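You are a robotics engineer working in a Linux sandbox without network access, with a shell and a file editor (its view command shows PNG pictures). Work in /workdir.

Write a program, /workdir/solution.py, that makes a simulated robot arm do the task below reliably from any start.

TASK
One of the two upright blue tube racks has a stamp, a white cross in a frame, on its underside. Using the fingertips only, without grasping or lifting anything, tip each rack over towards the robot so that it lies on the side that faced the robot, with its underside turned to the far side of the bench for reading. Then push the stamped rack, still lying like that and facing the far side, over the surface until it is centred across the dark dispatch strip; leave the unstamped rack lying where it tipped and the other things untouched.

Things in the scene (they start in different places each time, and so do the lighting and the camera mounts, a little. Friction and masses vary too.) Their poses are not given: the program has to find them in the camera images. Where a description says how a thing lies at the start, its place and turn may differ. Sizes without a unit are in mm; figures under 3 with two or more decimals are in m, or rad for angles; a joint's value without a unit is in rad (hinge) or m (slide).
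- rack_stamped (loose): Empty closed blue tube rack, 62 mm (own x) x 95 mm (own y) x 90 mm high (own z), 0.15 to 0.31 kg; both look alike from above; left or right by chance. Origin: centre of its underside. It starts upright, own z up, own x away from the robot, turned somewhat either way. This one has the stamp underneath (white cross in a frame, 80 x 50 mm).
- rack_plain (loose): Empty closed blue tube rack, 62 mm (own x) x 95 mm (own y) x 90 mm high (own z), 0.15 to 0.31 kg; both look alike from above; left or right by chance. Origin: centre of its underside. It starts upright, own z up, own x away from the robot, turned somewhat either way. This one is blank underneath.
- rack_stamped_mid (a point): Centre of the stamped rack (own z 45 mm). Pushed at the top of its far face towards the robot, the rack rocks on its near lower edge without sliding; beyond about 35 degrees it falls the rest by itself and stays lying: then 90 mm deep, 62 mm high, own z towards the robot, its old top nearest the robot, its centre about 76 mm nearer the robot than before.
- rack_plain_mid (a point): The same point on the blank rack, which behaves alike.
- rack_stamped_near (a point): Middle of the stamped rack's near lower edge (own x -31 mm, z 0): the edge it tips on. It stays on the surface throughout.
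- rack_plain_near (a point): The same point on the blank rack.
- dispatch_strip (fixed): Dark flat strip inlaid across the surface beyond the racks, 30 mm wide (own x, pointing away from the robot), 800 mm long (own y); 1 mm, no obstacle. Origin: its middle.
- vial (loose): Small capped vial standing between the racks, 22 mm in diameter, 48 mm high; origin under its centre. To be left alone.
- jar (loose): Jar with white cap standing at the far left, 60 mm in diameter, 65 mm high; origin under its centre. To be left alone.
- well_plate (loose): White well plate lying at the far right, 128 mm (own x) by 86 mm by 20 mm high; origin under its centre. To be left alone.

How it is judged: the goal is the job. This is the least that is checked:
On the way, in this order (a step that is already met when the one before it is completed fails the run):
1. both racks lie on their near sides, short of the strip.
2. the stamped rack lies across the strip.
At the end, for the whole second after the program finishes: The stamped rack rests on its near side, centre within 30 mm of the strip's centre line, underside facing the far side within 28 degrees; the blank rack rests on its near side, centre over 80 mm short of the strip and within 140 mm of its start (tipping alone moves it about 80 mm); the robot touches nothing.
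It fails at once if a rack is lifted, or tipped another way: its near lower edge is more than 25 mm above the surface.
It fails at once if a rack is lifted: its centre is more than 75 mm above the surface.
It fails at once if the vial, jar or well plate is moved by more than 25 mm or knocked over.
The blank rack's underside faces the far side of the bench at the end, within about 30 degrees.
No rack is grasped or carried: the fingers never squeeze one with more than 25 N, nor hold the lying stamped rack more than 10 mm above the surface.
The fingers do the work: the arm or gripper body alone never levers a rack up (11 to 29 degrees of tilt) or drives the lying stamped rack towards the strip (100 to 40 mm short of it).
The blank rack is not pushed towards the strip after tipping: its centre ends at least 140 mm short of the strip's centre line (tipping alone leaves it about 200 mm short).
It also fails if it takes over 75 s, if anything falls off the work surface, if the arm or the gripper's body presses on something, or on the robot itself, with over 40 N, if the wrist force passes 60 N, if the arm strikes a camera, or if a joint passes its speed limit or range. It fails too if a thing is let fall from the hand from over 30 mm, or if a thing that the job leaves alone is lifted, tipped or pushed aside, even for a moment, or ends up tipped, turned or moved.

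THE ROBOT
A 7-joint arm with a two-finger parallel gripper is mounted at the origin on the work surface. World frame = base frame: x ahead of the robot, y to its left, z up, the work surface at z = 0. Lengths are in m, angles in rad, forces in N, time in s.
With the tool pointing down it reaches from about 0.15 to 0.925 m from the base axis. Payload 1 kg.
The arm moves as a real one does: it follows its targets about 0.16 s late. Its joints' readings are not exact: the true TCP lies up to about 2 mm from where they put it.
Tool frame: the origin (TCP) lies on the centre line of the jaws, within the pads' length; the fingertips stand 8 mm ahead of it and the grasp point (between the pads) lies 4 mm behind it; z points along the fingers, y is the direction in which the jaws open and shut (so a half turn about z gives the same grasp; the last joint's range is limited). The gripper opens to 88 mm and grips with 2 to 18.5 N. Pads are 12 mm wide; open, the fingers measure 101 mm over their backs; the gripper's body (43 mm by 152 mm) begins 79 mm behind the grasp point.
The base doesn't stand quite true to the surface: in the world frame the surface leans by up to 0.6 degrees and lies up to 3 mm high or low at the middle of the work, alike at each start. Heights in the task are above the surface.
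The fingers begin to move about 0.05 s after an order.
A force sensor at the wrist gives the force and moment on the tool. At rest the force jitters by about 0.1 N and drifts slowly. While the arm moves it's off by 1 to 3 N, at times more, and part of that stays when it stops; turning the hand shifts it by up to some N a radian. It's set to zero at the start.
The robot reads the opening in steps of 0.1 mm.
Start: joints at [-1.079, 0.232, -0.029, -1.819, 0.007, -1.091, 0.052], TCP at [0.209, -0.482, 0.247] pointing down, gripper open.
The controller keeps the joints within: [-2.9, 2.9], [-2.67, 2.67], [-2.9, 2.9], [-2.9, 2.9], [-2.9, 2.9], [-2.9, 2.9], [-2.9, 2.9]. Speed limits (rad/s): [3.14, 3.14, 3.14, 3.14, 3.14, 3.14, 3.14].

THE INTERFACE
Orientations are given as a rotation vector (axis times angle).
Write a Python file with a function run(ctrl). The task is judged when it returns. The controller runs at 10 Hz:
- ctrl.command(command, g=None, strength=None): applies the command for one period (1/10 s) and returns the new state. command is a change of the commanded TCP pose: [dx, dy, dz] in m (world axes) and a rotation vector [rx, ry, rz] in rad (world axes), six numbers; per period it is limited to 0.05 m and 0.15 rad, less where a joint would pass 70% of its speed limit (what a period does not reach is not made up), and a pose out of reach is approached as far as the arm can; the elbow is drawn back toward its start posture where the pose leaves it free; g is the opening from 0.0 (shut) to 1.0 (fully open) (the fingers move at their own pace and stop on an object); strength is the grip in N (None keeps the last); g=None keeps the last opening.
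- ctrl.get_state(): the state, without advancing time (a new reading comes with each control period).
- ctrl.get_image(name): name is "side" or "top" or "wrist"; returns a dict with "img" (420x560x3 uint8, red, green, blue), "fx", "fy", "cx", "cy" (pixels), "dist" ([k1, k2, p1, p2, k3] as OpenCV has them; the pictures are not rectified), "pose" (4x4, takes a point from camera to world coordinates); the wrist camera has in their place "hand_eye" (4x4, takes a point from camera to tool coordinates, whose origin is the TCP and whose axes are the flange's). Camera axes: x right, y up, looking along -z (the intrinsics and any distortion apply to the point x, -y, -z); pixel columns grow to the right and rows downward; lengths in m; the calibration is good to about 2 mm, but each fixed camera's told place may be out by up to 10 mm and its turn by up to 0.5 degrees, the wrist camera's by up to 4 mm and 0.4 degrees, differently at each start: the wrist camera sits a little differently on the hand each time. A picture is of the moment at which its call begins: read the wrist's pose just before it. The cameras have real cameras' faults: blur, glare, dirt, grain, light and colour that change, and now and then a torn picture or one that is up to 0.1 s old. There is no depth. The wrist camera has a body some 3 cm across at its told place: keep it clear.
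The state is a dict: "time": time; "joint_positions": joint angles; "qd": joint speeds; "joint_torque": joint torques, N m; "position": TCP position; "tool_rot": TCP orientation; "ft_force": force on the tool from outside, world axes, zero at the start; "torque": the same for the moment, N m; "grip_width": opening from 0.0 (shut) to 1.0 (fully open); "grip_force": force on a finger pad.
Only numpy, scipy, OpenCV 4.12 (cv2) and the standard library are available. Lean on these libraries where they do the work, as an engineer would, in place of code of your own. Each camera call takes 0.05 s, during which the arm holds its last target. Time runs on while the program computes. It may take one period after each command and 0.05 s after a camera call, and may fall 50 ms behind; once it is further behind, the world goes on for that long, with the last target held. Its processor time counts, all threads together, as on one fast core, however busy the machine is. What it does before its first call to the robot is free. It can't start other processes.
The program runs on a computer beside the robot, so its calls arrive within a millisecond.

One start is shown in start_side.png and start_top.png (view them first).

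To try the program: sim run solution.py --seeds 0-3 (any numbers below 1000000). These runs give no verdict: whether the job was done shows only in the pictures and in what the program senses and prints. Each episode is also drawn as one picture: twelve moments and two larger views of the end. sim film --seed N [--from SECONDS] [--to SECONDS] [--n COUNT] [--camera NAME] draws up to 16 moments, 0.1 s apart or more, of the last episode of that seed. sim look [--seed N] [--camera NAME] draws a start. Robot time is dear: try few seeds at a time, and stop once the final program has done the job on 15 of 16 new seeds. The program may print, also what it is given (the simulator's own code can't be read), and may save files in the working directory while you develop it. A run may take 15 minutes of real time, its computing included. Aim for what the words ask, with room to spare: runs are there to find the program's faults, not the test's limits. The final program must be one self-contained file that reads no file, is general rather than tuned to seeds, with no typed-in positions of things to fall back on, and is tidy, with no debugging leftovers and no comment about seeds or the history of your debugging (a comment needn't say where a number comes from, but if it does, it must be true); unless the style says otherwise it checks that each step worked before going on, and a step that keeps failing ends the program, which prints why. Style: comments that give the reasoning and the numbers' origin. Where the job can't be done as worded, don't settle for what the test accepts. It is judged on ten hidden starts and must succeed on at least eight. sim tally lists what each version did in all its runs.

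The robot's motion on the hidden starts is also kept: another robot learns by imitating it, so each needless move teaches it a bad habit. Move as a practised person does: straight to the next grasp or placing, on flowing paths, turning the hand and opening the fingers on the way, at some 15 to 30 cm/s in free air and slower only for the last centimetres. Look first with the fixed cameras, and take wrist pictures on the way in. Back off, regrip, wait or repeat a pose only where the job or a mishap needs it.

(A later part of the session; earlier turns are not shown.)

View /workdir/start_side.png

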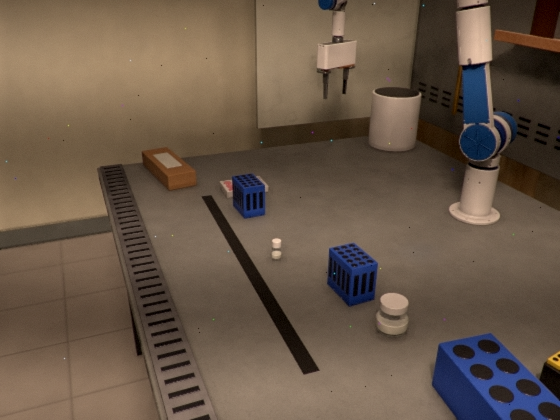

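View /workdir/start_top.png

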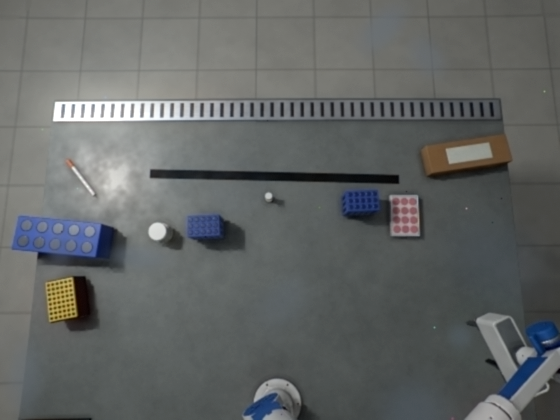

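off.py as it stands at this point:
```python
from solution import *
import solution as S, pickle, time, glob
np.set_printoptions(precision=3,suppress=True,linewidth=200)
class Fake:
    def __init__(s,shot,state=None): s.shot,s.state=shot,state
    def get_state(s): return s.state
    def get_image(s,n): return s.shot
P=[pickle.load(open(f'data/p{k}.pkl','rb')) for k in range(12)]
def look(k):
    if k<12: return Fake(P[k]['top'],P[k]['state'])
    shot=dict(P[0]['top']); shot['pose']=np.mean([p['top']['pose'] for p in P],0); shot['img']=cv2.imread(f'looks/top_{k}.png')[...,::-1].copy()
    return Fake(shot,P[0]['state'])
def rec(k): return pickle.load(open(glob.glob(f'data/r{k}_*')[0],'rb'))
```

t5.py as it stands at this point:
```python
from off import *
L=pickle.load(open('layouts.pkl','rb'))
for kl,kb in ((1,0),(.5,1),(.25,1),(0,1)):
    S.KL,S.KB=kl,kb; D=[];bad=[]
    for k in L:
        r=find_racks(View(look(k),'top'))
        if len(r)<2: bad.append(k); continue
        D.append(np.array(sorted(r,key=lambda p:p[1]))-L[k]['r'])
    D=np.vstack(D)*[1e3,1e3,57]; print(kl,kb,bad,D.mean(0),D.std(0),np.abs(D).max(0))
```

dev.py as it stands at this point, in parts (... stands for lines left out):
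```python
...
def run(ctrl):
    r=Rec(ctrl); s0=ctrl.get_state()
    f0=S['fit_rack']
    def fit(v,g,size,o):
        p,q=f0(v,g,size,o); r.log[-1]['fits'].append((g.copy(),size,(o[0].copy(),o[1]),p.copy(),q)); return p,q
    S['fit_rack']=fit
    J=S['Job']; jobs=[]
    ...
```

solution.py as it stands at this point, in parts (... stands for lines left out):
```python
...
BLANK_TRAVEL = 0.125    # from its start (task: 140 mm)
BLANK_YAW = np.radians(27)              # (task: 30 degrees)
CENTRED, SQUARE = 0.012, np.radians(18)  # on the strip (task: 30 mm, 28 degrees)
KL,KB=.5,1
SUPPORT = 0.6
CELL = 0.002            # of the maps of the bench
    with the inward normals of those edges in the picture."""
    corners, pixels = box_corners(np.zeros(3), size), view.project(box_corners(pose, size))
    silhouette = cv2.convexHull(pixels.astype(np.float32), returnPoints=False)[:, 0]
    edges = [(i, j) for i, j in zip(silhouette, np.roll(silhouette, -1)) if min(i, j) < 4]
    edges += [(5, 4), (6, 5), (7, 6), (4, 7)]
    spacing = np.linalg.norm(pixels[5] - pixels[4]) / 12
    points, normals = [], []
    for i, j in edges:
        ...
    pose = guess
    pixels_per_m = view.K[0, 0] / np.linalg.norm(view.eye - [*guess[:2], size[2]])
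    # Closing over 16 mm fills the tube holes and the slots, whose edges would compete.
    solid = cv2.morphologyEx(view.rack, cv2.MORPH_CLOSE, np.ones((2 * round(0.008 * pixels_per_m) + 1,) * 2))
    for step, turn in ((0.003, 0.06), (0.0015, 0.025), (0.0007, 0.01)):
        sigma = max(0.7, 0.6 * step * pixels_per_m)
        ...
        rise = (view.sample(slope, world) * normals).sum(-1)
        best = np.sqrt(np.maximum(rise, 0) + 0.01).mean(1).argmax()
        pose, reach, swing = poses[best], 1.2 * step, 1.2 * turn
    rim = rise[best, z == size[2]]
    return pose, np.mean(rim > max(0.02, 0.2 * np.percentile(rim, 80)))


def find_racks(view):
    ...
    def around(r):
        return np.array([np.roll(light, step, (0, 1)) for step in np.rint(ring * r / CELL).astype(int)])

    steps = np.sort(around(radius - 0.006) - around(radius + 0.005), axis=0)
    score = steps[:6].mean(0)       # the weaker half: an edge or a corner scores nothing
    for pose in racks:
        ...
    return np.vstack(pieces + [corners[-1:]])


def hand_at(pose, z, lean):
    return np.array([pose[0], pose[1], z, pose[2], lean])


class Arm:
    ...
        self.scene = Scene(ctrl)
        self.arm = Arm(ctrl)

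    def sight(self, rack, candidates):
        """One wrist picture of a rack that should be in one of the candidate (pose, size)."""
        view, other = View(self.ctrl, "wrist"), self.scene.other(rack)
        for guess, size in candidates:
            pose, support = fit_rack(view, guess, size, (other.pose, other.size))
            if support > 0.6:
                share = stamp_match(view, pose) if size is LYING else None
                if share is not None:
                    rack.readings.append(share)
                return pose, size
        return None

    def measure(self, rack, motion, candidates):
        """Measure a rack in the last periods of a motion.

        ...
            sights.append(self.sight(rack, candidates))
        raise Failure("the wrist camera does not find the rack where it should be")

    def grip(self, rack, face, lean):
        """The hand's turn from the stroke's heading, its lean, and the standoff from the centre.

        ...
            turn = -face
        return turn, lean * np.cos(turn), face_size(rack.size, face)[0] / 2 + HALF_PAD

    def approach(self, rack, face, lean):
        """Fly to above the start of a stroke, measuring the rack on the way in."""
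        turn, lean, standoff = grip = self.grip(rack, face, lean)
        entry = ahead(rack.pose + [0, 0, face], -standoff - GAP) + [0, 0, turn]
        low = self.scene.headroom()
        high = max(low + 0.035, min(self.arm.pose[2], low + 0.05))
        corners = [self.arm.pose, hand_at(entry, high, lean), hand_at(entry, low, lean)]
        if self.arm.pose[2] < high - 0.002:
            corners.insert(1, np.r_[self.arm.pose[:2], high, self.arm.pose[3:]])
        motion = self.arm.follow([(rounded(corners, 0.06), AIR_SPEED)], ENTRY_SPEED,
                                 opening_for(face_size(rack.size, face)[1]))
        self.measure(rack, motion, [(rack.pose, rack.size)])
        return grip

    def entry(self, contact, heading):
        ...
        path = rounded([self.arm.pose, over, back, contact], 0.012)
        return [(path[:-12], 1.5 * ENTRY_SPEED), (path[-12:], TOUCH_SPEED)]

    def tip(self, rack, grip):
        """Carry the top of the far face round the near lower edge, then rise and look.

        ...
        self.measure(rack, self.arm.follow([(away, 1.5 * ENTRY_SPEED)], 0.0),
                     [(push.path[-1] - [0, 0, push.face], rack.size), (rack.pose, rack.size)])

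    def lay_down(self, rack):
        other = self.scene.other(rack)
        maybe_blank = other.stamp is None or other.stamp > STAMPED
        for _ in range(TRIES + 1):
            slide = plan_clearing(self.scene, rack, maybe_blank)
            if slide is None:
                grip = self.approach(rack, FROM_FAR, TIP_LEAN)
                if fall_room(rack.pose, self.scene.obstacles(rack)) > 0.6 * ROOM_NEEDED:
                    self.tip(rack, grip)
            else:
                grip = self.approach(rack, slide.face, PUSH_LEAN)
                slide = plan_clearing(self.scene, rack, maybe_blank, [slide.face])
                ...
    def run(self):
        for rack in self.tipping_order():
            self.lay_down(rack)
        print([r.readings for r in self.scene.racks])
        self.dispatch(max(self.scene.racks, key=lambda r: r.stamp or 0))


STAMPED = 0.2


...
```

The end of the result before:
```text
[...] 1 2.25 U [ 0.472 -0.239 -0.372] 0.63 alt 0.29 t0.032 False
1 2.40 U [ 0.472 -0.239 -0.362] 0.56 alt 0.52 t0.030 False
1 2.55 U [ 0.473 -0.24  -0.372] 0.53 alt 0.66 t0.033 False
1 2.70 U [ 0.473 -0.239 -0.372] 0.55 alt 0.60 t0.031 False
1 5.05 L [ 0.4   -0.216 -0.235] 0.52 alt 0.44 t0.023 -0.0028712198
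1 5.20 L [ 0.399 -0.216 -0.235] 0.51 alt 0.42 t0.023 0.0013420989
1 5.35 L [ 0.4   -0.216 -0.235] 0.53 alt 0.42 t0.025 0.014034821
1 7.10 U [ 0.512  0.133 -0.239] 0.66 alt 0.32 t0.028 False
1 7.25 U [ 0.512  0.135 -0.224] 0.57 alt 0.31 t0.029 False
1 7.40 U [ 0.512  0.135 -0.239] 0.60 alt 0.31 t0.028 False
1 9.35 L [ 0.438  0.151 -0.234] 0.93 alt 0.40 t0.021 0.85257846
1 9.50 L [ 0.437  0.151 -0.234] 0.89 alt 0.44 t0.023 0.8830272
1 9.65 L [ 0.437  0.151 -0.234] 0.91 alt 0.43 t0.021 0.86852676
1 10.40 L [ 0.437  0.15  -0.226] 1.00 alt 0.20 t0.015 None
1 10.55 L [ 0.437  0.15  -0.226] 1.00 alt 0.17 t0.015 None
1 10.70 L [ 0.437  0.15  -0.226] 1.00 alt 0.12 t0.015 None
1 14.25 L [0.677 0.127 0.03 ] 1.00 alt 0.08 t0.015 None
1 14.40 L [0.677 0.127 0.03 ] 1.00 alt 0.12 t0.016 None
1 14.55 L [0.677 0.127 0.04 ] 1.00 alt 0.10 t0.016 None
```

```bash
cd /workdir; cat > t6.py <<'E'
from off import *
ims=[]
for k,i in ((0,1),(0,7),(1,4),(1,10)):
    e=[e for e in rec(k)['log'] if e['name']=='wrist'][i]
    v=View(Fake(e['shot'],e['state']),'wrist'); g,size=e['fits'][0][:2]
    p,q=fit_rack(v,g,size,.024,.18)
    c=v.project(box_corners(p,size)); x0,y0=(c.mean(0)-70).astype(int)
    solid=cv2.morphologyEx(v.rack, cv2.MORPH_CLOSE, np.ones((17,17)))
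    col=[]
    for im in (cv2.convertScaleAbs(e['shot']['img'][...,::-1],alpha=1.5), cv2.cvtColor((solid*100+100).clip(0,255).astype(np.uint8),cv2.COLOR_GRAY2BGR)):
        im=cv2.resize(im[y0:y0+140,x0:x0+140],None,fx=3,fy=3)
        for u in c: cv2.circle(im,tuple(((u-[x0,y0]+.5)*3).astype(int).tolist()),2,(0,0,255),-1)
        col.append(im)
    ims.append(np.vstack(col))
cv2.imwrite('w.png',np.hstack(ims))
E
python3 t6.py
```

View /workdir/w.png

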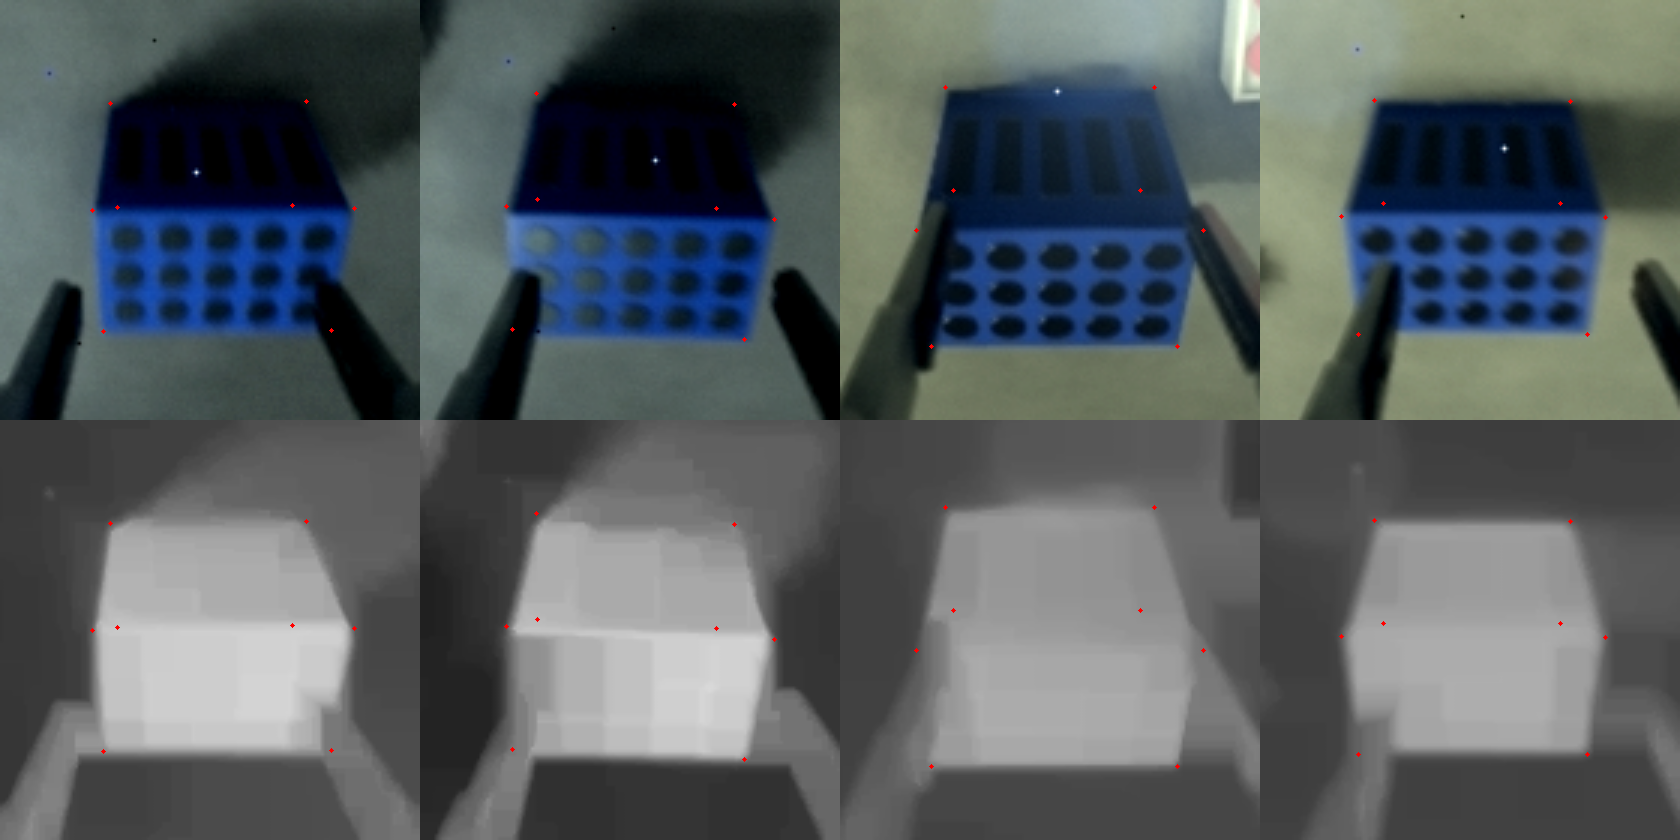

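```bash
cd /workdir; python3 - <<'E'
s=open('solution.py').read()
def rep(a,b):
    global s
    assert s.count(a)==1,a
    s=s.replace(a,b)
rep('''    rim = rise[best, z == size[2]]
    return pose, np.mean(rim > max(0.02, 0.2 * np.percentile(rim, 80)))
''','''    return pose, np.mean(rise[best] > max(0.02, 0.1 * np.percentile(rise[best], 80)))
''')
rep('''    edges = [(i, j) for i, j in zip(silhouette, np.roll(silhouette, -1)) if min(i, j) < 4]
    edges += [(5, 4), (6, 5), (7, 6), (4, 7)]
''','''    edges = set(zip(silhouette, np.roll(silhouette, -1)))
    if RIM and view.eye[2] < 0.5:
        edges |= {(5, 4), (6, 5), (7, 6), (4, 7)}
''')
rep('KL,KB=.5,1','KL,KB,RIM,CLOSE=.5,1,1,.008')
rep('round(0.008 * pixels','round(CLOSE * pixels')
a=s.index('    def sight(self'); b=s.index('    def measure')
s=s[:a]+'''    def sight(self, rack, candidates):
        """One wrist picture of a rack that should be near one of the candidate (pose, size)."""
        view = View(self.ctrl, "wrist")
        fits = [(*fit_rack(view, guess, size, 0.024, 0.18), size) for guess, size in candidates]
        pose, support, size = max(fits, key=lambda fit: fit[1])
        if support < SUPPORT:
            return None
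        match = stamp_match(view, pose) if size is LYING else None
        if match is not None:
            rack.readings.append(match)
        return pose, size

'''+s[b:]
a=s.index('    def grip(self'); b=s.index('    def entry')
s=s[:a]+'''    def approach(self, rack, face, lean):
        """Fly to above the start of a stroke, measuring the rack on the way in."""
        start, low = self.arm.pose, self.scene.headroom()
        depth, width = face_size(rack.size, face)
        end = hand_at(ahead(rack.pose + [0, 0, face], -(depth / 2 + HALF_PAD + GAP)), low, face, lean)
        high = low + min(0.04, 0.4 * np.linalg.norm(end[:2] - start[:2]))
        corners = [start, at_height(end, high), end]
        if start[2] < high - 0.002:
            corners.insert(1, at_height(start, high))
        motion = self.arm.follow([(rounded(corners, 0.06), AIR_SPEED)], ENTRY_SPEED, opening_for(width))
        self.measure(rack, motion, [(rack.pose, rack.size)])

'''+s[b:]
rep('''def hand_at(pose, z, lean):
    return np.array([pose[0], pose[1], z, pose[2], lean])
''','''def hand_at(pose, z, face, lean):
    """The hand pose for a stroke along a pose's x. The camera leads, and so sees the rack,
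    except on a far face: there the hand works backwards rather than turn half round."""
    if face == FROM_FAR:
        return np.array([pose[0], pose[1], z, pose[2] - np.pi, -lean])
    return np.array([pose[0], pose[1], z, pose[2], lean])


def at_height(hand, z):
    return np.r_[hand[:2], z, hand[3:]]
''')
a=s.index('    def tip(self'); b=s.index('    def lay_down')
s=s[:a]+'''    def tip(self, rack):
        """Carry the top of the far face round the near lower edge, then rise and look.

        On that circle the fingertips do not rub down the face, which would hold the rack back.
        """
        pivot = ahead(rack.pose + [0, 0, FROM_FAR], UPRIGHT[0] / 2)

        def hand(out, z):
            return hand_at(ahead(pivot, -out - HALF_PAD), z, FROM_FAR, TIP_LEAN)

        angles = np.arctan2(TIP_HEIGHT, UPRIGHT[0]) + np.linspace(0, TIP_ANGLE, 20)
        circle = np.hypot(TIP_HEIGHT, UPRIGHT[0]) * unit(angles)
        arc = np.array([hand(*point) for point in circle])
        out, z = circle[-1]
        away = rounded([arc[-1], hand(out - 0.008, z), hand(out - 0.004, z + 0.035)], 0.015)
        legs = self.entry(arc[0], pivot[2]) + [(arc, 1.3 * TOUCH_SPEED), (away, TOUCH_SPEED)]
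        self.measure(rack, self.arm.follow(legs, TOUCH_SPEED),
                     [(ahead(rack.pose, -FALL), LYING), (rack.pose, UPRIGHT)])

    def push(self, rack, push):
        """Slide a rack along a planned path, then draw the fingers off it, rise and look."""
        if push.room < 0.003:
            raise Failure("there is no way to slide the rack without touching something")
        standoff = face_size(rack.size, push.face)[0] / 2 + HALF_PAD
        track = np.array([hand_at(pose, PUSH_HEIGHT, push.face, PUSH_LEAN) for pose in ahead(push.path, -standoff)])
        self.arm.run(self.entry(track[0], push.path[0, 2]) + [(track, PUSH_SPEED)], 0.0)
        back = track[-1] - GAP * np.r_[unit(push.path[-1, 2]), 0, 0, 0]
        away = rounded([track[-1], back, at_height(back, self.scene.headroom())], 0.02)
        self.arm.rest()
        self.measure(rack, self.arm.follow([(away, 1.5 * ENTRY_SPEED)], 0.0),
                     [(push.path[-1] - [0, 0, push.face], rack.size)])

'''+s[b:]
s=s.replace('grip = self.approach','self.approach').replace(', grip)',')')
rep('STAMPED = 0.2','STAMPED = 0.45')
rep("        print([r.readings for r in self.scene.racks])\n","")
rep('radius - 0.006','0.72 * radius - 0.003')
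open('solution.py','w').write(s)
s=open('dev.py').read()
rep('''    def fit(v,g,size,o):
        p,q=f0(v,g,size,o); r.log[-1]['fits'].append((g.copy(),size,(o[0].copy(),o[1]),p.copy(),q)); return p,q''','''    def fit(v,g,size,*a):
        p,q=f0(v,g,size,*a); r.log[-1]['fits'].append((g.copy(),size,a,p.copy(),q)); return p,q''')
open('dev.py','w').write(s)
E
export OMP_NUM_THREADS=1 OPENBLAS_NUM_THREADS=1; python3 t5.py; sim run dev.py --seeds 117,124,125,134 2>&1
```

```text
1 0 [140] [-2.122 -0.002 -0.261] [2.103 2.161 1.542] [11.941  5.828  6.14 ]
0.5 1 [140] [-1.297  0.034 -0.197] [1.659 1.662 1.392] [10.441  5.29   4.715]
0.25 1 [140] [-1.066  0.021 -0.138] [1.634 1.542 1.399] [10.441  5.29   4.715]
0 1 [140] [-0.624  0.019 -0.034] [1.385 1.321 1.431] [9.741 5.29  4.803]
seed 117: ran (20.5 s, 0.1 s of it while the program computed)
  peaks (forces smoothed over 0.04 s; joint_speed as a share of its limit): {'wrist_N': 4.26, 'joint_speed': 0.45}
  printed:
    0.1-2.5 approach [ 0.448  -0.2188 -0.105 ] -> [ 0.4582 -0.2251 -0.105 ]  
    2.5-4.7 tip [ 0.4582 -0.2251 -0.105 ] -> [ 0.3811 -0.2168 -0.11  ] lying [0.02 0.03 0.02]
    4.7-7.2 approach [ 0.5677  0.0094 -0.195 ] -> [ 0.5602  0.0064 -0.17  ]  
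      push face -1.57 room 29 cost 1.4 to [ 0.5531 -0.0532 -0.0653]
    7.2-9.8 push [ 0.5602  0.0064 -0.17  ] -> [ 0.5528 -0.0547 -0.0653]  
    9.8-12.0 approach [ 0.5528 -0.0547 -0.0653] -> [ 0.5591 -0.0514 -0.0903]  
    12.0-14.2 tip [ 0.5591 -0.0514 -0.0903] -> [ 0.4819 -0.046  -0.0803] lying [0.76 0.8  0.79]
    14.2-15.2 approach [ 0.4819 -0.046  -0.0803] -> [ 0.4789 -0.0468 -0.0703] lying 
      push face 0.00 room 20 cost 4.5 to [ 0.6946 -0.0533  0.01  ]
    15.2-18.8 push [ 0.4789 -0.0468 -0.0703] -> [ 0.6954 -0.0548  0.005 ] lying 
    Done: stamped rack -1 mm short of the strip's centre line, -0 degrees from square.
    record 4
seed 124: ran (17.2 s, 0.1 s of it while the program computed)
  peaks (forces smoothed over 0.04 s; joint_speed as a share of its limit): {'wrist_N': 2.73, 'joint_speed': 0.34}
  printed:
    0.1-3.3 approach [ 0.512  -0.0007  0.37  ] -> [0.4977 0.0012 0.39  ]  
    3.3-5.5 tip [0.4977 0.0012 0.39  ] -> [ 0.4244 -0.0292  0.39  ] lying [0.79 0.77 0.76]
    5.5-7.2 approach [0.5679 0.2399 0.25  ] -> [0.5676 0.2387 0.26  ]  
    7.2-9.3 tip [0.5676 0.2387 0.26  ] -> [0.4915 0.2165 0.28  ] lying [0.04 0.01 0.05]
    9.3-11.1 approach [ 0.4244 -0.0292  0.39  ] -> [ 0.4236 -0.03    0.39  ] lying 
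      push face 0.00 room 24 cost 6.0 to [0.6767 0.0826 0.01  ]
    11.1-15.4 push [ 0.4236 -0.03    0.39  ] -> [0.6745 0.0841 0.025 ] lying 
    Done: stamped rack +2 mm short of the strip's centre line, +1 degrees from square.
    record 2
seed 125: ran (19.69 s, 0.09 s of it while the program computed)
  peaks (forces smoothed over 0.04 s; joint_speed as a share of its limit): {'wrist_N': 2.31, 'joint_speed': 0.41}
  printed:
    0.1-3.1 approach [ 0.57   -0.0945  0.05  ] -> [ 0.5749 -0.0893  0.035 ]  
    3.1-5.2 tip [ 0.5749 -0.0893  0.035 ] -> [ 0.4959 -0.0957  0.055 ] lying [0.04 0.04 0.03]
    5.2-7.2 approach [ 0.6334  0.0385 -0.18  ] -> [ 0.6266  0.0352 -0.225 ]  
      push face 1.57 room 46 cost 1.0 to [ 0.6355  0.0741 -0.225 ]
    7.2-9.6 push [ 0.6266  0.0352 -0.225 ] -> [ 0.6363  0.0734 -0.225 ]  
    9.6-11.8 approach [ 0.6363  0.0734 -0.225 ] -> [ 0.639   0.0719 -0.2375]  
    11.8-13.9 tip [ 0.639   0.0719 -0.2375] -> [ 0.5618  0.0895 -0.2575] lying [0.8  0.82 0.83]
    13.9-15.0 approach [ 0.5618  0.0895 -0.2575] -> [ 0.5588  0.0883 -0.2325] lying 
      push face 0.00 room 16 cost 3.7 to [ 0.69    0.0717 -0.02  ]
    15.0-17.9 push [ 0.5588  0.0883 -0.2325] -> [ 0.69    0.0717 -0.03  ] lying 
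    Done: stamped rack -0 mm short of the strip's centre line, -1 degrees from square.
    record 3
seed 134: ran (21.57 s, 0.07 s of it while the program computed)
  peaks (forces smoothed over 0.04 s; joint_speed as a share of its limit): {'wrist_N': 5.12, 'joint_speed': 0.42}
  printed:
    0.1-2.9 approach [ 0.4652 -0.0852  0.16  ] -> [ 0.4716 -0.0732  0.15  ]  
    2.9-5.0 tip [ 0.4716 -0.0732  0.15  ] -> [ 0.3949 -0.0854  0.15  ] lying [0.81 0.81 0.82]
    5.0-7.0 approach [ 0.5779  0.0532 -0.155 ] -> [ 0.5734  0.0524 -0.155 ]  
      push face 1.57 room 32 cost 1.5 to [ 0.5878  0.1209 -0.2597]
    7.0-9.6 push [ 0.5734  0.0524 -0.155 ] -> [ 0.5878  0.1217 -0.2497]  
    9.6-11.8 approach [ 0.5878  0.1217 -0.2497] -> [ 0.5953  0.1217 -0.2697]  
    11.8-13.9 tip [ 0.5953  0.1217 -0.2697] -> [ 0.5194  0.1408 -0.2697] lying [0.03 0.04 0.04]
    13.9-15.7 approach [ 0.3949 -0.0854  0.15  ] -> [ 0.3942 -0.0869  0.15  ] lying 
      push face 0.00 room 76 cost 5.7 to [ 0.6758 -0.0685 -0.02  ]
    15.7-19.8 push [ 0.3942 -0.0869  0.15  ] -> [ 0.678  -0.0678 -0.025 ] lying 
    Done: stamped rack -2 mm short of the strip's centre line, -0 degrees from square.
    record 5
seed 117 drawn, picture: /workdir/pics/film_18_117.png
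seed 124 drawn, picture: /workdir/pics/film_18_124.png
seed 125 drawn, picture: /workdir/pics/film_18_125.png
seed 134 drawn, picture: /workdir/pics/film_18_134.png
4 run
```

View /workdir/pics/film_18_117.png

View /workdir/pics/film_18_124.png

```bash
cd /workdir; sim tally; python3 -c "import matplotlib" ; cat > trk.py <<'E'
from off import *
import sys
r=rec(int(sys.argv[1])); c=r['s0']['position']+np.cumsum([a[:3] for a,s in r['cmd']],0)
prev=r['s0']
for i,(a,s) in enumerate(r['cmd']):
    print(f"{s['time']:.2f}",(c[i]*1e3).round(0),(s['position']*1e3).round(0),f"v{np.linalg.norm(s['position']-prev['position'])/(s['time']-prev['time']):.2f}",s['ft_force'].round(1),f"{s['grip_width']:.2f}"); prev=s
E
python3 trk.py 4
```

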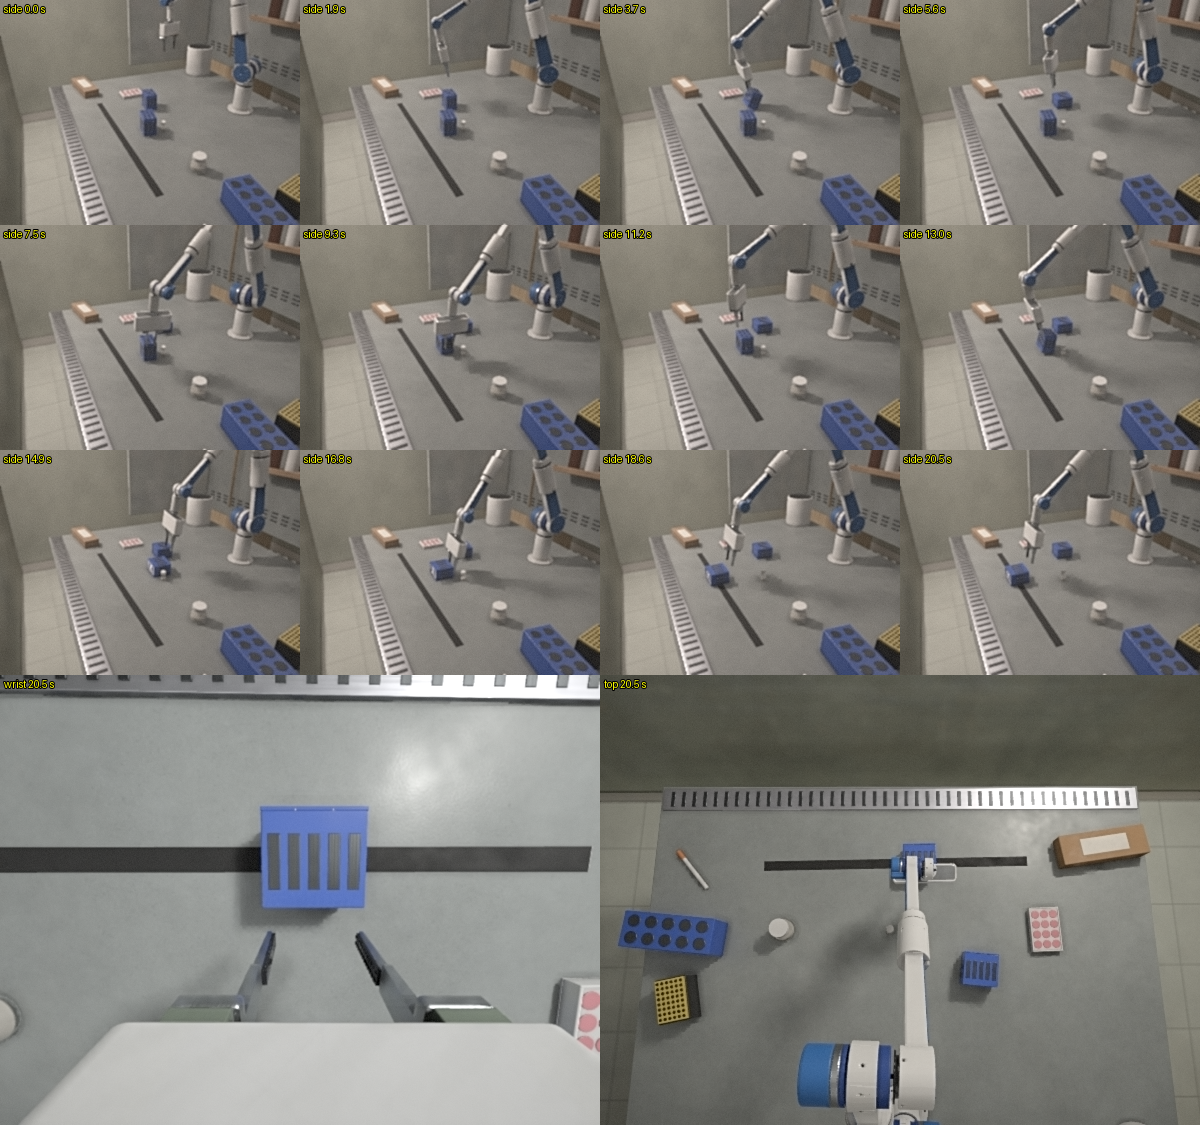

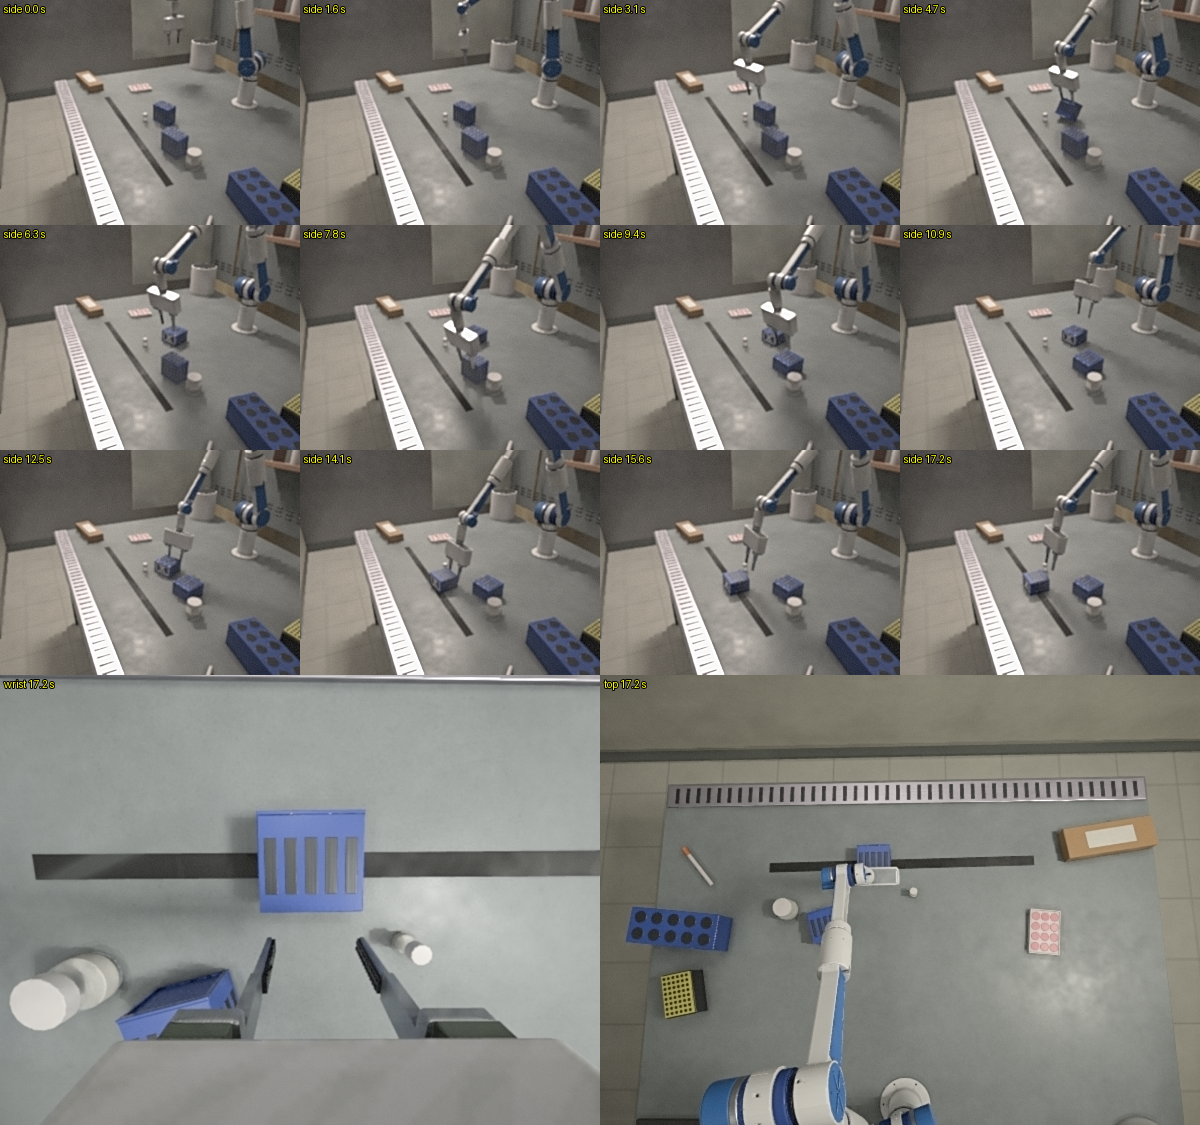

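```text
version 1, probe.py: 12 runs, on seeds 0-11; peak wrist force 0 N, highest fall 0 mm, largest shift of a thing to be left alone 0 mm
version 2, dev.py: 2 runs, on seeds 1-2; peak wrist force 5 N, highest fall 2 mm, largest shift of a thing to be left alone 0 mm
version 3, dev.py: 4 runs, on seeds 117,124-125,134; peak wrist force 5 N, highest fall 2 mm, largest shift of a thing to be left alone 0 mm
The program as it stands hasn't run.
0.25 [ 211. -479.  246.] [ 209. -481.  246.] v0.00 [-0.  0. -0.] 0.95
0.35 [ 217. -474.  244.] [ 209. -481.  246.] v0.01 [-0.3 -0.8  0.4] 0.77
0.45 [ 227. -465.  241.] [ 214. -477.  245.] v0.06 [-1.4  0.6  0.5] 0.71
0.55 [ 241. -452.  237.] [ 223. -469.  242.] v0.12 [-1.3 -0.8  0.8] 0.71
0.65 [ 258. -438.  232.] [ 236. -458.  239.] v0.17 [-0.7  0.   1.9] 0.70
0.75 [ 275. -423.  227.] [ 252. -445.  235.] v0.21 [-2.6 -1.6 -0.9] 0.70
0.85 [ 291. -409.  222.] [ 268. -430.  231.] v0.22 [-0.9 -0.2 -1. ] 0.70
0.95 [ 308. -394.  218.] [ 285. -416.  226.] v0.23 [-1.2 -1.1  0.6] 0.70
1.05 [ 325. -379.  213.] [ 301. -401.  221.] v0.23 [-0.5 -0.1 -0.1] 0.70
1.15 [ 341. -365.  208.] [ 318. -387.  216.] v0.23 [0.  0.6 0.3] 0.70
1.25 [ 358. -350.  203.] [ 334. -372.  211.] v0.23 [-1.3 -0.1 -1.8] 0.70
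1.35 [ 375. -336.  199.] [ 350. -357.  205.] v0.23 [-1.3  0.2 -1.3] 0.70
1.45 [ 391. -321.  194.] [ 367. -342.  200.] v0.23 [-0.8  0.8  0.1] 0.70
1.55 [ 408. -306.  189.] [ 383. -327.  196.] v0.23 [0.5 4.  0.7] 0.70
1.65 [ 425. -291.  184.] [ 400. -313.  191.] v0.23 [ 0.9  0.1 -0.7] 0.70
1.75 [ 442. -277.  180.] [ 416. -298.  186.] v0.23 [ 0.1  0.7 -0.4] 0.70
1.85 [ 458. -262.  175.] [ 433. -283.  182.] v0.23 [0.1 2.1 0.8] 0.70
1.95 [ 475. -247.  169.] [ 450. -269.  177.] v0.23 [-1.2 -0.4 -0.9] 0.70
2.05 [ 489. -235.  161.] [ 466. -254.  171.] v0.23 [-0.6 -0.2 -1. ] 0.70
2.15 [ 498. -226.  151.] [ 481. -241.  164.] v0.21 [0.4 0.6 0.8] 0.70
2.30 [ 501. -224.  138.] [ 495. -228.  152.] v0.15 [ 0.5  0.1 -0.1] 0.70
2.45 [ 501. -224.  123.] [ 501. -224.  141.] v0.09 [ 0.7 -0.  -0.2] 0.70
2.60 [ 509. -229.  110.] [ 502. -226.  126.] v0.10 [0.2 0.2 0.3] 0.70
2.70 [ 511. -231.   98.] [ 505. -228.  115.] v0.12 [-0.5  0.8 -0.3] 0.70
2.80 [ 510. -231.   90.] [ 509. -230.  103.] v0.13 [-0.3  0.7 -0.6] 0.70
2.90 [ 506. -230.   85.] [ 510. -231.   94.] v0.09 [-0.3  1.5 -1. ] 0.70
3.00 [ 499. -229.   85.] [ 508. -231.   89.] v0.06 [ 0.1  1.7 -0.6] 0.70
3.10 [ 492. -229.   88.] [ 502. -230.   86.] v0.07 [ 0.5  1.8 -0.6] 0.70
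3.20 [ 485. -228.   93.] [ 495. -229.   87.] v0.07 [ 0.6  1.8 -0.2] 0.70
3.30 [ 477. -227.   97.] [ 488. -229.   91.] v0.08 [ 0.1  0.9 -0.7] 0.70
3.40 [ 468. -226.  101.] [ 481. -228.   96.] v0.09 [ 0.4 -0.6 -0.8] 0.70
3.50 [ 460. -225.  103.] [ 473. -227.  100.] v0.09 [ 0.9 -0.4  1.4] 0.70
3.60 [ 451. -224.  105.] [ 464. -226.  103.] v0.09 [1.  1.2 0.3] 0.70
3.70 [ 442. -223.  106.] [ 455. -225.  105.] v0.09 [-0.1  0.2  0.1] 0.70
3.80 [ 433. -223.  107.] [ 446. -225.  106.] v0.09 [-0.7  0.5 -0.6] 0.70
3.90 [ 424. -222.  106.] [ 437. -224.  106.] v0.09 [-0.   1.3 -0.2] 0.70
4.00 [ 418. -221.  107.] [ 428. -223.  106.] v0.09 [-0.   0.5  0.6] 0.70
4.10 [ 416. -221.  113.] [ 421. -222.  107.] v0.07 [-0.1  1.1 -1.1] 0.70
4.20 [ 417. -221.  120.] [ 418. -221.  111.] v0.05 [ 1.   1.  -0.9] 0.70
4.30 [ 418. -221.  127.] [ 416. -221.  117.] v0.06 [ 0.3  1.1 -0.2] 0.70
4.45 [ 418. -221.  134.] [ 417. -221.  126.] v0.06 [-0.2  1.2 -1. ] 0.70
4.60 [ 419. -221.  141.] [ 418. -221.  133.] v0.05 [-0.2  0.7 -0.4] 0.70
4.75 [ 419. -221.  151.] [ 419. -221.  140.] v0.05 [ 0.8  1.3 -0. ] 0.66
4.85 [ 421. -217.  157.] [ 419. -221.  147.] v0.07 [ 0.3  0.5 -0.7] 0.47
4.95 [ 426. -208.  160.] [ 421. -218.  154.] v0.08 [-1.   0.5 -1. ] 0.35
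5.05 [ 433. -195.  162.] [ 425. -211.  159.] v0.09 [-1.7  1.2 -0.6] 0.33
5.15 [ 442. -180.  163.] [ 431. -200.  161.] v0.13 [-0.2 -0.3 -0.3] 0.33
5.25 [ 450. -164.  163.] [ 440. -187.  163.] v0.16 [ 0.5  0.4 -0.5] 0.33
5.35 [ 458. -149.  163.] [ 448. -172.  164.] v0.17 [-0.4  2.1 -0.8] 0.33
5.45 [ 466. -134.  163.] [ 456. -157.  164.] v0.17 [-1.1  0.7 -1.4] 0.33
5.55 [ 475. -118.  163.] [ 464. -142.  164.] v0.17 [-0.3  0.8 -0.1] 0.33
5.65 [ 483. -103.  163.] [ 472. -127.  164.] v0.17 [ 1.7 -0.6  1.6] 0.33
5.75 [491. -88. 163.] [ 481. -111.  165.] v0.17 [ 0.3 -0.3 -0.3] 0.33
5.85 [500. -72. 163.] [489. -96. 165.] v0.18 [-1.1 -1.8  0.1] 0.33
5.95 [508. -57. 163.] [497. -80. 165.] v0.17 [-0.4  0.7  0.8] 0.33
6.05 [516. -41. 163.] [504. -65. 165.] v0.17 [-1.7 -0.5  0.7] 0.33
6.15 [525. -26. 163.] [512. -49. 165.] v0.17 [0.5 1.3 0.8] 0.33
6.25 [533. -10. 163.] [521. -34. 165.] v0.18 [ 0.3 -0.2 -0.1] 0.33
6.35 [541.   5. 163.] [529. -18. 165.] v0.18 [-1.3 -0.2  0.5] 0.33
6.45 [550.  21. 163.] [538.  -3. 165.] v0.18 [-2.  -1.3 -0.6] 0.33
6.55 [558.  36. 163.] [546.  13. 165.] v0.18 [-1.4  0.3 -2.8] 0.33
6.65 [567.  52. 161.] [555.  29. 165.] v0.18 [-0.5 -1.  -0.5] 0.33
6.75 [575.  65. 157.] [563.  44. 164.] v0.18 [-1.2 -0.2 -0.7] 0.33
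6.85 [580.  74. 151.] [571.  58. 161.] v0.17 [-0.2  0.4  0.2] 0.33
7.00 [581.  77. 139.] [579.  72. 153.] v0.12 [-0.6  0.4  0.8] 0.33
7.15 [581.  77. 123.] [581.  76. 142.] v0.08 [-1.4  1.   1.4] 0.33
7.30 [577.  76. 108.] [582.  76. 127.] v0.10 [ 0. -0. -0.] 0.33
7.40 [573.  75.  90.] [580.  75. 115.] v0.13 [-0.4  1.1  0.3] 0.33
7.50 [572.  74.  71.] [576.  74.  98.] v0.17 [-1.  -0.   0.8] 0.33
7.60 [572.  74.  53.] [574.  74.  80.] v0.18 [-0.9 -0.4  0.3] 0.33
7.70 [572.  74.  41.] [572.  73.  63.] v0.18 [ 0.5  1.8 -0.3] 0.33
7.80 [572.  74.  33.] [572.  73.  48.] v0.14 [-0.4  0.7  0.2] 0.33
7.90 [571.  70.  28.] [572.  73.  39.] v0.10 [-0.6  0.4  0.1] 0.33
8.00 [570.  63.  28.] [571.  70.  32.] v0.07 [-0.4 -0.5 -0.6] 0.33
8.10 [568.  55.  28.] [571.  65.  30.] v0.06 [-0.7 -0.1 -0.3] 0.33
8.20 [565.  45.  28.] [569.  59.  28.] v0.06 [-1.1  3.   3.4] 0.33
8.30 [563.  34.  28.] [568.  51.  28.] v0.08 [-0.1  1.7  2. ] 0.33
8.40 [561.  24.  28.] [565.  39.  28.] v0.12 [-0.7  1.6  1.3] 0.33
8.50 [559.  13.  28.] [562.  28.  28.] v0.12 [-1.   0.7  0.9] 0.33
8.60 [557.   5.  28.] [560.  17.  28.] v0.11 [-1.   1.   1.5] 0.33
8.70 [557.   2.  28.] [558.   8.  28.] v0.09 [-0.8  1.4  1.7] 0.33
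8.80 [557.   2.  28.] [557.   3.  28.] v0.06 [-0.5  0.8  0.5] 0.33
8.90 [557.   5.  28.] [557.   1.  28.] v0.01 [-0.7  0.7  0.4] 0.33
9.00 [557.  12.  30.] [557.   2.  28.] v0.01 [-0.8 -0.5  0.3] 0.33
9.10 [558.  15.  40.] [556.   6.  29.] v0.04 [-0.7 -1.   0.3] 0.33
9.20 [558.  16.  57.] [556.  11.  37.] v0.09 [-0.2  1.1  0.1] 0.33
9.30 [558.  16.  76.] [557.  14.  51.] v0.14 [-1.1  0.6 -0.9] 0.33
9.40 [558.  16.  94.] [558.  14.  68.] v0.17 [-1.7  1.  -1.7] 0.33
9.50 [558.  16. 110.] [558.  15.  86.] v0.18 [ 0.2  0.2 -0.4] 0.33
9.65 [558.  16. 120.] [558.  15. 107.] v0.14 [-0.9 -0.5  0.4] 0.33
9.80 [558.  16. 123.] [558.  15. 118.] v0.07 [-1.3 -0.7  0.2] 0.33
9.95 [558.  16. 127.] [558.  16. 122.] v0.03 [-0.8 -0.6 -0.3] 0.38
10.05 [558.  16. 138.] [557.  16. 126.] v0.03 [-0.7  0.2 -0.1] 0.56
10.15 [558.  14. 146.] [558.  16. 133.] v0.08 [ 0.2 -0.2 -1.1] 0.68
10.25 [560.  11. 150.] [559.  15. 142.] v0.09 [-0.3  0.1  1.2] 0.70
10.35 [563.   6. 153.] [560.  12. 148.] v0.07 [-0.5  0.4 -1. ] 0.70
10.45 [566.   1. 155.] [563.   9. 152.] v0.06 [ 0.7  0.4 -0.5] 0.70
10.55 [569.  -4. 156.] [565.   4. 154.] v0.06 [-0.5  0.2 -0.5] 0.70
10.65 [573.  -9. 157.] [568.  -2. 156.] v0.06 [-0.4 -0.3 -1.2] 0.70
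10.75 [576. -14. 157.] [571.  -7. 157.] v0.06 [0.3 0.2 0.6] 0.70
10.85 [579. -20. 157.] [574. -12. 159.] v0.07 [0.5 0.2 0.8] 0.70
10.95 [582. -25. 157.] [578. -18. 160.] v0.06 [-0.6  0.5 -0.2] 0.70
11.05 [586. -30. 157.] [581. -23. 160.] v0.06 [-0.   0.8 -0.2] 0.70
11.15 [589. -35. 157.] [585. -28. 160.] v0.06 [-0.7 -1.   0.5] 0.70
11.25 [593. -40. 156.] [588. -33. 159.] v0.06 [-0.5  0.1 -1.1] 0.70
11.35 [596. -45. 155.] [591. -38. 159.] v0.06 [ 0.6  0.9 -1.4] 0.70
11.45 [599. -49. 153.] [595. -43. 158.] v0.06 [ 0.3  0.8 -1.6] 0.70
11.55 [603. -54. 150.] [598. -48. 156.] v0.06 [0.3 1.  0.6] 0.70
11.65 [605. -57. 146.] [602. -52. 153.] v0.06 [-0.7  1.   1.3] 0.70
11.80 [606. -58. 138.] [605. -56. 148.] v0.05 [-0.3  0.6 -0.7] 0.70
11.95 [606. -58. 123.] [606. -58. 141.] v0.05 [ 0.8  0.7 -0.2] 0.70
12.10 [611. -57. 109.] [607. -58. 127.] v0.09 [-1.1  0.3  0. ] 0.70
12.20 [612. -56.  97.] [609. -58. 115.] v0.12 [0.  1.2 0.3] 0.70
12.30 [611. -56.  90.] [611. -57. 103.] v0.12 [0.3 0.3 0.4] 0.70
12.40 [607. -56.  85.] [611. -57.  95.] v0.09 [-0.3  0.8 -0.2] 0.70
12.50 [600. -55.  85.] [608. -56.  89.] v0.07 [ 0.7  0.5 -0.1] 0.70
12.60 [593. -54.  88.] [602. -56.  85.] v0.07 [-0.1  0.7  0.5] 0.70
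12.70 [586. -54.  93.] [596. -55.  87.] v0.07 [-0.2  0.9  0.4] 0.70
12.80 [578. -53.  97.] [589. -55.  91.] v0.08 [ 0.4  0.1 -0.3] 0.70
12.90 [569. -52. 101.] [582. -54.  96.] v0.09 [ 0.3  0.4 -1.3] 0.70
13.00 [561. -52. 103.] [574. -53. 100.] v0.09 [ 1.4 -0.1  0.3] 0.70
13.10 [552. -51. 105.] [565. -53. 103.] v0.09 [1.  0.  0.5] 0.70
13.20 [543. -50. 106.] [556. -52. 105.] v0.09 [0.9 1.  0.5] 0.70
13.30 [534. -49. 107.] [547. -51. 106.] v0.09 [ 0.3 -0.1  0.3] 0.70
13.40 [525. -48. 106.] [538. -50. 106.] v0.09 [0.7 0.2 0.1] 0.70
13.50 [519. -48. 107.] [529. -49. 106.] v0.09 [-0.5  1.7 -0. ] 0.70
13.60 [517. -48. 113.] [522. -48. 107.] v0.07 [-0.7  0.4 -0.6] 0.70
13.70 [518. -48. 120.] [519. -48. 111.] v0.05 [-0.6  0.8 -0.3] 0.70
13.80 [518. -48. 127.] [517. -48. 117.] v0.06 [-0.8  0.9  0.5] 0.70
13.95 [519. -48. 134.] [518. -48. 126.] v0.06 [ 0.3  0.8 -1.4] 0.70
14.10 [520. -48. 141.] [519. -48. 133.] v0.05 [-0.1  1.2 -0.4] 0.70
14.25 [513. -47. 141.] [520. -48. 139.] v0.04 [-0.2  1.5 -0.3] 0.70
14.35 [501. -47. 140.] [517. -48. 141.] v0.04 [ 0.2  0.9 -0.9] 0.70
14.45 [484. -45. 140.] [507. -47. 141.] v0.10 [ 0.7  1.4 -0.2] 0.70
14.55 [465. -44. 139.] [493. -46. 141.] v0.14 [ 0.6  0.4 -1.7] 0.70
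14.65 [445. -43. 138.] [475. -45. 140.] v0.18 [0.3 3.4 0.1] 0.70
14.75 [429. -42. 133.] [456. -44. 139.] v0.19 [ 0.5  1.3 -2.3] 0.70
14.85 [418. -41. 126.] [439. -43. 136.] v0.18 [-0.1  1.5  0.2] 0.70
15.00 [416. -41. 114.] [422. -42. 128.] v0.12 [0.1 0.3 1. ] 0.70
15.15 [416. -41.  98.] [418. -41. 118.] v0.07 [0.1 1.4 1.2] 0.70
15.30 [414. -42.  82.] [417. -41. 103.] v0.10 [-1.   0.9  0.5] 0.70
15.40 [413. -42.  62.] [417. -42.  90.] v0.13 [-0.5 -0.2  1.7] 0.70
15.50 [413. -42.  46.] [415. -42.  73.] v0.17 [0.6 0.7 0.4] 0.70
15.60 [413. -42.  37.] [414. -43.  57.] v0.16 [-0.3  0.1  0.7] 0.70
15.70 [415. -42.  31.] [414. -43.  45.] v0.12 [0.2 1.3 0.9] 0.70
15.80 [421. -43.  28.] [415. -43.  36.] v0.09 [-0.1  0.2  0. ] 0.70
15.90 [428. -43.  28.] [418. -43.  31.] v0.06 [-1.4  0.7  0.9] 0.70
16.00 [439. -44.  28.] [425. -43.  29.] v0.08 [-2.5  0.8  2.6] 0.70
16.10 [451. -45.  28.] [433. -44.  28.] v0.08 [-3.2  1.8  3.4] 0.70
16.20 [463. -46.  28.] [445. -46.  29.] v0.13 [-0.2 -0.7 -0.2] 0.70
16.30 [475. -47.  28.] [458. -47.  29.] v0.13 [-0.9  1.2  0.2] 0.70
16.40 [486. -48.  28.] [469. -47.  28.] v0.11 [-1.5  0.5  1. ] 0.70
16.50 [498. -49.  28.] [481. -48.  28.] v0.12 [-1.6  1.   0.7] 0.70
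16.60 [510. -49.  28.] [493. -49.  28.] v0.12 [-0.7  0.6 -0.6] 0.70
16.70 [522. -50.  28.] [505. -49.  28.] v0.12 [-1.2  0.5 -1.1] 0.70
16.80 [534. -51.  28.] [517. -50.  28.] v0.12 [-0.3  1.  -0.6] 0.70
16.90 [546. -51.  28.] [529. -51.  28.] v0.12 [-0.3 -0.5 -1.3] 0.70
17.00 [557. -52.  28.] [540. -51.  28.] v0.12 [-1.   0.2 -0.9] 0.70
17.10 [569. -52.  28.] [552. -52.  28.] v0.12 [-1.4  1.5 -1.1] 0.70
17.20 [581. -53.  28.] [564. -52.  28.] v0.12 [-1.2  0.3 -0. ] 0.70
17.30 [593. -53.  28.] [576. -53.  28.] v0.12 [-0.8  0.3  0.2] 0.70
17.40 [605. -53.  28.] [588. -53.  28.] v0.12 [-0.5  1.6 -0.8] 0.70
17.50 [617. -53.  28.] [600. -54.  28.] v0.12 [-1.6  0.6 -0.3] 0.70
17.60 [629. -54.  28.] [612. -54.  28.] v0.12 [-0.1  0.  -1.4] 0.70
17.70 [639. -54.  28.] [623. -54.  28.] v0.12 [-0.3  1.  -0.7] 0.70
17.80 [642. -54.  28.] [634. -54.  28.] v0.10 [ 0.1  1.  -0.1] 0.70
17.90 [642. -54.  28.] [640. -54.  28.] v0.06 [-0.5  1.1 -0. ] 0.70
18.00 [638. -54.  28.] [641. -54.  28.] v0.02 [-0.9  0.7 -0.1] 0.70
18.10 [631. -54.  31.] [641. -54.  28.] v0.01 [0.4 0.3 0.4] 0.70
18.20 [628. -54.  44.] [635. -54.  31.] v0.06 [-0.1  0.4 -1.6] 0.70
18.30 [628. -54.  64.] [630. -54.  40.] v0.11 [0.1 0.7 0.9] 0.70
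18.40 [628. -54.  83.] [628. -55.  56.] v0.16 [-0.2  0.  -0. ] 0.70
18.55 [628. -54.  94.] [629. -55.  79.] v0.16 [-1.4  1.4 -0.6] 0.70
18.70 [628. -54.  98.] [629. -54.  92.] v0.08 [-0.6  0.9  0.1] 0.70
Traceback (most recent call last):
  File "<string>", line 1, in <module>
    import matplotlib
ModuleNotFoundError: No module named 'matplotlib'
```

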